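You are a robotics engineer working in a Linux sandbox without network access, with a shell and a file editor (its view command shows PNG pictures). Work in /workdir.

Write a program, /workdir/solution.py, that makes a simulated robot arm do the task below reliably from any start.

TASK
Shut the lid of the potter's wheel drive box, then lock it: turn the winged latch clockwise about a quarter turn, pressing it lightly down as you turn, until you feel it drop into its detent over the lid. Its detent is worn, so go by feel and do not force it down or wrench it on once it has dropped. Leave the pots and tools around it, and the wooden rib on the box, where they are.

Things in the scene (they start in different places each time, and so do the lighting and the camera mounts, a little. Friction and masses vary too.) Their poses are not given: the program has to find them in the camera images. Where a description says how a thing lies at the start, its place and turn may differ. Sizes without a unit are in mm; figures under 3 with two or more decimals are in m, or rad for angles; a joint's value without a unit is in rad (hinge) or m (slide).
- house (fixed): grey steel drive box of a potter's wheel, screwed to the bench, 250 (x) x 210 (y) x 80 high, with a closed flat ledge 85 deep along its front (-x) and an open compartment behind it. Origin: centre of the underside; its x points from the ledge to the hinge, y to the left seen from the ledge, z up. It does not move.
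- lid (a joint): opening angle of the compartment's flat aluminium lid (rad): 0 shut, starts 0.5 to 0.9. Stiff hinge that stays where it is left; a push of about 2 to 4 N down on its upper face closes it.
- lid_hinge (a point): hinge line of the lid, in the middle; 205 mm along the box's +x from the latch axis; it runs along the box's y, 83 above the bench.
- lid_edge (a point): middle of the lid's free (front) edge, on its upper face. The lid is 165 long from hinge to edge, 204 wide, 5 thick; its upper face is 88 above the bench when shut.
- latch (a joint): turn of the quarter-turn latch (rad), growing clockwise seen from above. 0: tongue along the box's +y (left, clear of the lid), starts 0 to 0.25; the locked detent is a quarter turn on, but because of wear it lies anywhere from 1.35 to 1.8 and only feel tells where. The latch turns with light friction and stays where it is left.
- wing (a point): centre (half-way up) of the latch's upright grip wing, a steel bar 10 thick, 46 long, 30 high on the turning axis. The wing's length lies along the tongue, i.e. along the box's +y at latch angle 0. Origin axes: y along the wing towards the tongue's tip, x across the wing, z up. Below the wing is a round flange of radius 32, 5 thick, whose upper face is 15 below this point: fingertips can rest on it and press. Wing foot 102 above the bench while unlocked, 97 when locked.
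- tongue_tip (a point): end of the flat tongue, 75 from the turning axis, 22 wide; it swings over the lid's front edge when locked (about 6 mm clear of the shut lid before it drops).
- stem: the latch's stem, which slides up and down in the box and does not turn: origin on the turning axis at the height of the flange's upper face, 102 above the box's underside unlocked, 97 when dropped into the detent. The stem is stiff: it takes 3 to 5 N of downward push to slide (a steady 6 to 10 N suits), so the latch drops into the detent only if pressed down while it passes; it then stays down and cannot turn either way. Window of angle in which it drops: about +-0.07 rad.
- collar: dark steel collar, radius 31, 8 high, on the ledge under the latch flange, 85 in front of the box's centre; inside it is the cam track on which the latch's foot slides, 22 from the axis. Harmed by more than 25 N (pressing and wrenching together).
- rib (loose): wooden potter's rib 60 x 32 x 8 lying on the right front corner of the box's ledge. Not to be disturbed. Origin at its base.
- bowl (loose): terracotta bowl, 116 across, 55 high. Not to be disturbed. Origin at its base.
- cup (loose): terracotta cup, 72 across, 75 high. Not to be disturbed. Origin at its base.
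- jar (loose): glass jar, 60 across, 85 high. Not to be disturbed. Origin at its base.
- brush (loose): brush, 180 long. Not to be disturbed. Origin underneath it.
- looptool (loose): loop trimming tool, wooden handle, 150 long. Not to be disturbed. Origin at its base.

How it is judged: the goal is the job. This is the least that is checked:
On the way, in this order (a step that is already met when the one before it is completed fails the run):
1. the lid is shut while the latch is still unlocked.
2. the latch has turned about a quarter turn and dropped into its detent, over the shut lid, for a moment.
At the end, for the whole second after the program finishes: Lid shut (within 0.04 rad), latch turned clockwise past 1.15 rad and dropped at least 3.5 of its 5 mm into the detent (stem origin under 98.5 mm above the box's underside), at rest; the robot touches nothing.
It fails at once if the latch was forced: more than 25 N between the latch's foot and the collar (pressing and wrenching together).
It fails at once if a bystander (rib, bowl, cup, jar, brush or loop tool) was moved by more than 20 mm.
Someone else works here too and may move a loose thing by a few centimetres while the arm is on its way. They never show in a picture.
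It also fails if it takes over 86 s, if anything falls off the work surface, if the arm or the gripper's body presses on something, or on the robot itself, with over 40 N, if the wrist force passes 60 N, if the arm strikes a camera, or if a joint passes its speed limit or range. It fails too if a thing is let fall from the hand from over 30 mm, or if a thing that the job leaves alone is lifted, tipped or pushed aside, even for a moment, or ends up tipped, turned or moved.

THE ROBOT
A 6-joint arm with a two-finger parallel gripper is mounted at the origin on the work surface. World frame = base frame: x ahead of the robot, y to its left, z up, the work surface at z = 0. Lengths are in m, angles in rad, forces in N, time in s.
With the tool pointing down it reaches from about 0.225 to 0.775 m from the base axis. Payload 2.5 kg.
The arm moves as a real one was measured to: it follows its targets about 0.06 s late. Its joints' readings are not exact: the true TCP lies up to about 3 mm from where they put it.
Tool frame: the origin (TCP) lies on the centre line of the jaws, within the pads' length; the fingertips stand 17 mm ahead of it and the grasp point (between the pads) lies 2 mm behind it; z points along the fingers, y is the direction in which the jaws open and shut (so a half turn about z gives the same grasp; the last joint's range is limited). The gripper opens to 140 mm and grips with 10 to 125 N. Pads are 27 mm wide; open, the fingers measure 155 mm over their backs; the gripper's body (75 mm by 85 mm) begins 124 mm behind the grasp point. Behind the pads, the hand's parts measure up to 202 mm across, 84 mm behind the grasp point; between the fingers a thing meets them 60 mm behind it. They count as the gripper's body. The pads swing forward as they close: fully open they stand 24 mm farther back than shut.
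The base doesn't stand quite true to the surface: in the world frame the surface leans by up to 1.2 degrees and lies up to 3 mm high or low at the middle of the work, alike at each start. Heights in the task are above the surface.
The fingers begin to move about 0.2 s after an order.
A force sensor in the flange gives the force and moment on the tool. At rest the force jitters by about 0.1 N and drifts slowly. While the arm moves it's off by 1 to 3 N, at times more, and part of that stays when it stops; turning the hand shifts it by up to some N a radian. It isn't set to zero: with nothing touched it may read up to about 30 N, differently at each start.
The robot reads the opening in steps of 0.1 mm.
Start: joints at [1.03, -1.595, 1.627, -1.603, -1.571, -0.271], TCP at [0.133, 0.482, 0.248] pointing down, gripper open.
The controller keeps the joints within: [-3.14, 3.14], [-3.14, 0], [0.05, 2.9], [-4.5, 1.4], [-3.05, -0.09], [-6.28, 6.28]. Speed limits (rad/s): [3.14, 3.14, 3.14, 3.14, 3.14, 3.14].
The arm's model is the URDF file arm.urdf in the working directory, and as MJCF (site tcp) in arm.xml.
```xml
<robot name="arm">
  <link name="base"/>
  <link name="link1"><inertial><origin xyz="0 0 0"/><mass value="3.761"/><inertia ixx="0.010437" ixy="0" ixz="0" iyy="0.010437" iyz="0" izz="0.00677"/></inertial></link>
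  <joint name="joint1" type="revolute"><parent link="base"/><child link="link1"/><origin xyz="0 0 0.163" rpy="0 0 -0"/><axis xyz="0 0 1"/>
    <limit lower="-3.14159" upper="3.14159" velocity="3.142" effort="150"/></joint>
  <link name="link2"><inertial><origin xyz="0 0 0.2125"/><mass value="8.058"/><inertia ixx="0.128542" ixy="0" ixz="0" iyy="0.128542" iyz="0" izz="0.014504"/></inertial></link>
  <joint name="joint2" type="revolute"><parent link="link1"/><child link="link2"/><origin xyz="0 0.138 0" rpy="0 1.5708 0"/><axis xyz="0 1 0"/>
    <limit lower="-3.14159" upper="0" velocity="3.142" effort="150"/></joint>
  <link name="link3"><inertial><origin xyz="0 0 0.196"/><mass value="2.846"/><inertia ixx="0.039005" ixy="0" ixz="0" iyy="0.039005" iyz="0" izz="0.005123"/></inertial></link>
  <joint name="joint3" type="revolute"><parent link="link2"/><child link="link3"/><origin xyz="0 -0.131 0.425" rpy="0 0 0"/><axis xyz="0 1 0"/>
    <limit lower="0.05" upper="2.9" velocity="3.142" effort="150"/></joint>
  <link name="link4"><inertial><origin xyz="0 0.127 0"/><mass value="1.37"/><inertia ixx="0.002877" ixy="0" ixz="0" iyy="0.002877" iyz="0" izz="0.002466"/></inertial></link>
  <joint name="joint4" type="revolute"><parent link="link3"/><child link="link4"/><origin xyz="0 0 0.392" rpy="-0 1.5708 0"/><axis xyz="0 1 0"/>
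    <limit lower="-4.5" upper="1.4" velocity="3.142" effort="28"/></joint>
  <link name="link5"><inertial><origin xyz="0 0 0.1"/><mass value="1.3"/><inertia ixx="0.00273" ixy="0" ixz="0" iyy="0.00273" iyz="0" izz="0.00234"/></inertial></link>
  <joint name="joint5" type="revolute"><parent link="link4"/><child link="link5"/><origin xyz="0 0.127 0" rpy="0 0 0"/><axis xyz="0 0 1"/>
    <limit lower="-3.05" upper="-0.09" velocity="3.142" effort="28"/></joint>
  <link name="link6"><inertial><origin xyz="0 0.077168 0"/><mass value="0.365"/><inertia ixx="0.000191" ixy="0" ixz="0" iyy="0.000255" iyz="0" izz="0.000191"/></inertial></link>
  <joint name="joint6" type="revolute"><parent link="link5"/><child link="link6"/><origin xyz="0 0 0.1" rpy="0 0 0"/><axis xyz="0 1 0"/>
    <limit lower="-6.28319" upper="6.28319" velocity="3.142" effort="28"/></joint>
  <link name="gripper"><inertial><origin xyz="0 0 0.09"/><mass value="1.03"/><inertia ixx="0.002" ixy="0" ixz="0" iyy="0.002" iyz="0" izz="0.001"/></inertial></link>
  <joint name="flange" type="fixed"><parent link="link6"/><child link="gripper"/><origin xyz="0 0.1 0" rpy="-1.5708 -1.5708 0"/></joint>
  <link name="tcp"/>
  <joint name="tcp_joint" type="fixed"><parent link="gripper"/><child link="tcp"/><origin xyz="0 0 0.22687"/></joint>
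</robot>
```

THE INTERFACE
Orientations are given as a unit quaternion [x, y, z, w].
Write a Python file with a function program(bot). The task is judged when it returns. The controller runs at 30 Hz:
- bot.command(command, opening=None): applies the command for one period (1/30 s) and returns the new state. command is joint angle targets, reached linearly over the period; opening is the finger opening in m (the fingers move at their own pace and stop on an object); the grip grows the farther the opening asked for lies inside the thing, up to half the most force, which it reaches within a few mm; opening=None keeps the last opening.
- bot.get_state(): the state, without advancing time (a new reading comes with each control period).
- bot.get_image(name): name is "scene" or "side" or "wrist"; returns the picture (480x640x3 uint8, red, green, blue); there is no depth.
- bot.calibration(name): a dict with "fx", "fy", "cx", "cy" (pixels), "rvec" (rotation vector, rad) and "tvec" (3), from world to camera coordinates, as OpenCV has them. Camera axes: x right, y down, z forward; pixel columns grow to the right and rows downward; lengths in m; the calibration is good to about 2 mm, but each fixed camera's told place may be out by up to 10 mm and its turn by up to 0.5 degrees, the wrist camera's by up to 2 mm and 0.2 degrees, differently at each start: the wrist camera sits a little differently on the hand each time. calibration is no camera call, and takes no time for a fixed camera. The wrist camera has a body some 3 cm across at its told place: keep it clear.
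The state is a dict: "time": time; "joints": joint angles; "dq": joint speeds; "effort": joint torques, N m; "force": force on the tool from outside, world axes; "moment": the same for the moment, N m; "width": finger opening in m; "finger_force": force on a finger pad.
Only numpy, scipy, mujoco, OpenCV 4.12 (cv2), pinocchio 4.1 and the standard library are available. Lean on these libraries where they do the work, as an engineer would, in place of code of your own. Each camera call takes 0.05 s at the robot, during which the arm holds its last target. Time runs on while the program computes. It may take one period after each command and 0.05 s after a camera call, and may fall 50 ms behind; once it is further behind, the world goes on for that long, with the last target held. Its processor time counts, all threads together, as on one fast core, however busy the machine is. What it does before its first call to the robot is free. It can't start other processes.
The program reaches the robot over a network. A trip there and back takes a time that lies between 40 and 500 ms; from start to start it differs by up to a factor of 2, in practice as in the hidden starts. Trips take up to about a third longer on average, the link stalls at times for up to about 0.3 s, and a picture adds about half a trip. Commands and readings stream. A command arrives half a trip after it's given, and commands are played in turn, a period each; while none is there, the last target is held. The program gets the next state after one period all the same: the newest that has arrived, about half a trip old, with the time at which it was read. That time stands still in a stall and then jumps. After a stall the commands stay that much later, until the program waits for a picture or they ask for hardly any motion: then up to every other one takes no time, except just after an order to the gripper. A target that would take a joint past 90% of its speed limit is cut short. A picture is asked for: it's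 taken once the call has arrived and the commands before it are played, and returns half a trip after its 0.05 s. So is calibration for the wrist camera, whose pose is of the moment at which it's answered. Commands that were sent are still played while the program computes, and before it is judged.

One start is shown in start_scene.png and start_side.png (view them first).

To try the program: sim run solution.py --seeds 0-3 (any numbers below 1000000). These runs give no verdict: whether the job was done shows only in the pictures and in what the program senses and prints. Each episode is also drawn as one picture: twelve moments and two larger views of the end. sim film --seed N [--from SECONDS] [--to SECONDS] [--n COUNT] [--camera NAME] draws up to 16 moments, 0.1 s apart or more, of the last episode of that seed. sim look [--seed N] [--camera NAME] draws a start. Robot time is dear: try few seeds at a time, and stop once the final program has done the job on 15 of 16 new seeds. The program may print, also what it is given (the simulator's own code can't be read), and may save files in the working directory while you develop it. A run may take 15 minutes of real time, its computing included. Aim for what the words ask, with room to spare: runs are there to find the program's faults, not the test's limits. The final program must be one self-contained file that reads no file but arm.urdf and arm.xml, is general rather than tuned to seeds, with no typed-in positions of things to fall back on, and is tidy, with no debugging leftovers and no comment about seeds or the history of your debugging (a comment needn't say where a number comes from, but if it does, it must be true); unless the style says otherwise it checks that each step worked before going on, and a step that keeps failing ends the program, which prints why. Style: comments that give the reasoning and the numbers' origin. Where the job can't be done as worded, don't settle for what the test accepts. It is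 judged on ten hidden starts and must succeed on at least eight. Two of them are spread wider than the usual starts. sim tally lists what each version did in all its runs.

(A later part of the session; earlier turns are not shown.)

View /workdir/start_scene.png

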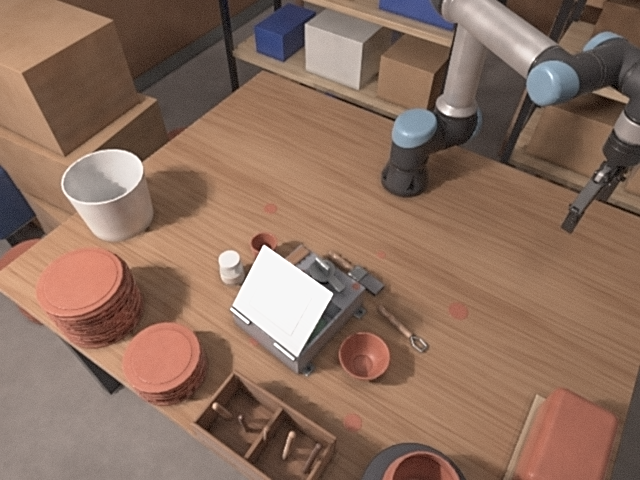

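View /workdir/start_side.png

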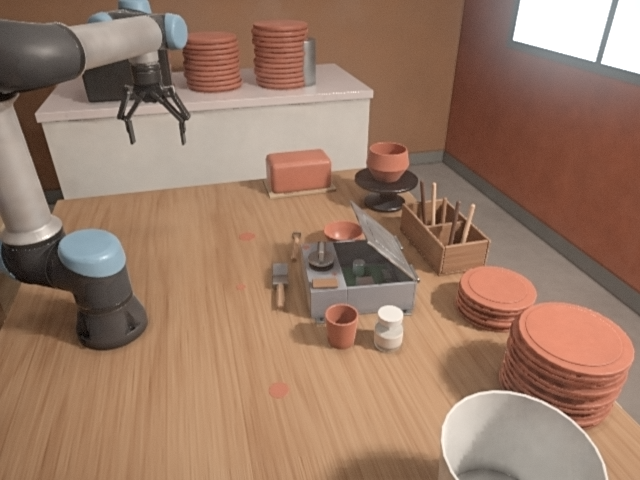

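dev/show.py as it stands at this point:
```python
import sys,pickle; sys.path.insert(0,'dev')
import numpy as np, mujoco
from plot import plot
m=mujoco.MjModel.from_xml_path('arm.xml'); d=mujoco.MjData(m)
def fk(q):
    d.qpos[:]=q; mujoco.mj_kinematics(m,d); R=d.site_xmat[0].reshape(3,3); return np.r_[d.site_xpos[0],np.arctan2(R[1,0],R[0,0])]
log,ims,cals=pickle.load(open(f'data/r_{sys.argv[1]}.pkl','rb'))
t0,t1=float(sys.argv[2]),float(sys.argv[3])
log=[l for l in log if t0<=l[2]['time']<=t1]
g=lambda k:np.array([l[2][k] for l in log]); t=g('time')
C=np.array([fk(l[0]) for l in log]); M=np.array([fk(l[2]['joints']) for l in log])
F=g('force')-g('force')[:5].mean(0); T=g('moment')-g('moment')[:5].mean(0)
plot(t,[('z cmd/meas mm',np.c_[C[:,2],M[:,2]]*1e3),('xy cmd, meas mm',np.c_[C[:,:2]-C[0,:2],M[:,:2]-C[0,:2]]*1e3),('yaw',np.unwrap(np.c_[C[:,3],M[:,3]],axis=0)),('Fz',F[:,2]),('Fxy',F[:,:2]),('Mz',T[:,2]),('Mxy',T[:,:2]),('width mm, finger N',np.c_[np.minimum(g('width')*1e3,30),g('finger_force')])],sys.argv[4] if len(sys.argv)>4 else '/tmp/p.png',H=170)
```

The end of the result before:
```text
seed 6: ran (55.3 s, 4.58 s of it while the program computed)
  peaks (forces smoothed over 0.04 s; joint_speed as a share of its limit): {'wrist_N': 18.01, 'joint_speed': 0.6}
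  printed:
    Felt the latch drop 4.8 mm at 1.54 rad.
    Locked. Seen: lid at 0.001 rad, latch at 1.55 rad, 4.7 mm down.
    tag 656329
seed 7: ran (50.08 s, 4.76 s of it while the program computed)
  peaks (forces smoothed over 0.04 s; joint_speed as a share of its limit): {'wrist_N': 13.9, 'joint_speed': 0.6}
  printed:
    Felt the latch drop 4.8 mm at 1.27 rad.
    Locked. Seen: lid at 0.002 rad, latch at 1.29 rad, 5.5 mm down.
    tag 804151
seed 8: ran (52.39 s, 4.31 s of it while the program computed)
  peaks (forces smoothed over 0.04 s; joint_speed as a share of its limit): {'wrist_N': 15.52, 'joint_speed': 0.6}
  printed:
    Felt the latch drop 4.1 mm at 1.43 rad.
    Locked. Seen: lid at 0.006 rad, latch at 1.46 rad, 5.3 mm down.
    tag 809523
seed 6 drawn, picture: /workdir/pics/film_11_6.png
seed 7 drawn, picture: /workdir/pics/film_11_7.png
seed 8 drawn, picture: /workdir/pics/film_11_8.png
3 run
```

```bash
cd /workdir; python3 dev/show.py 804151 24 46 /tmp/p1.png;python3 dev/show.py 809523 24.5 48 /tmp/p2.png
```

View /tmp/p1.png

View /tmp/p2.png

View /workdir/pics/film_11_7.png

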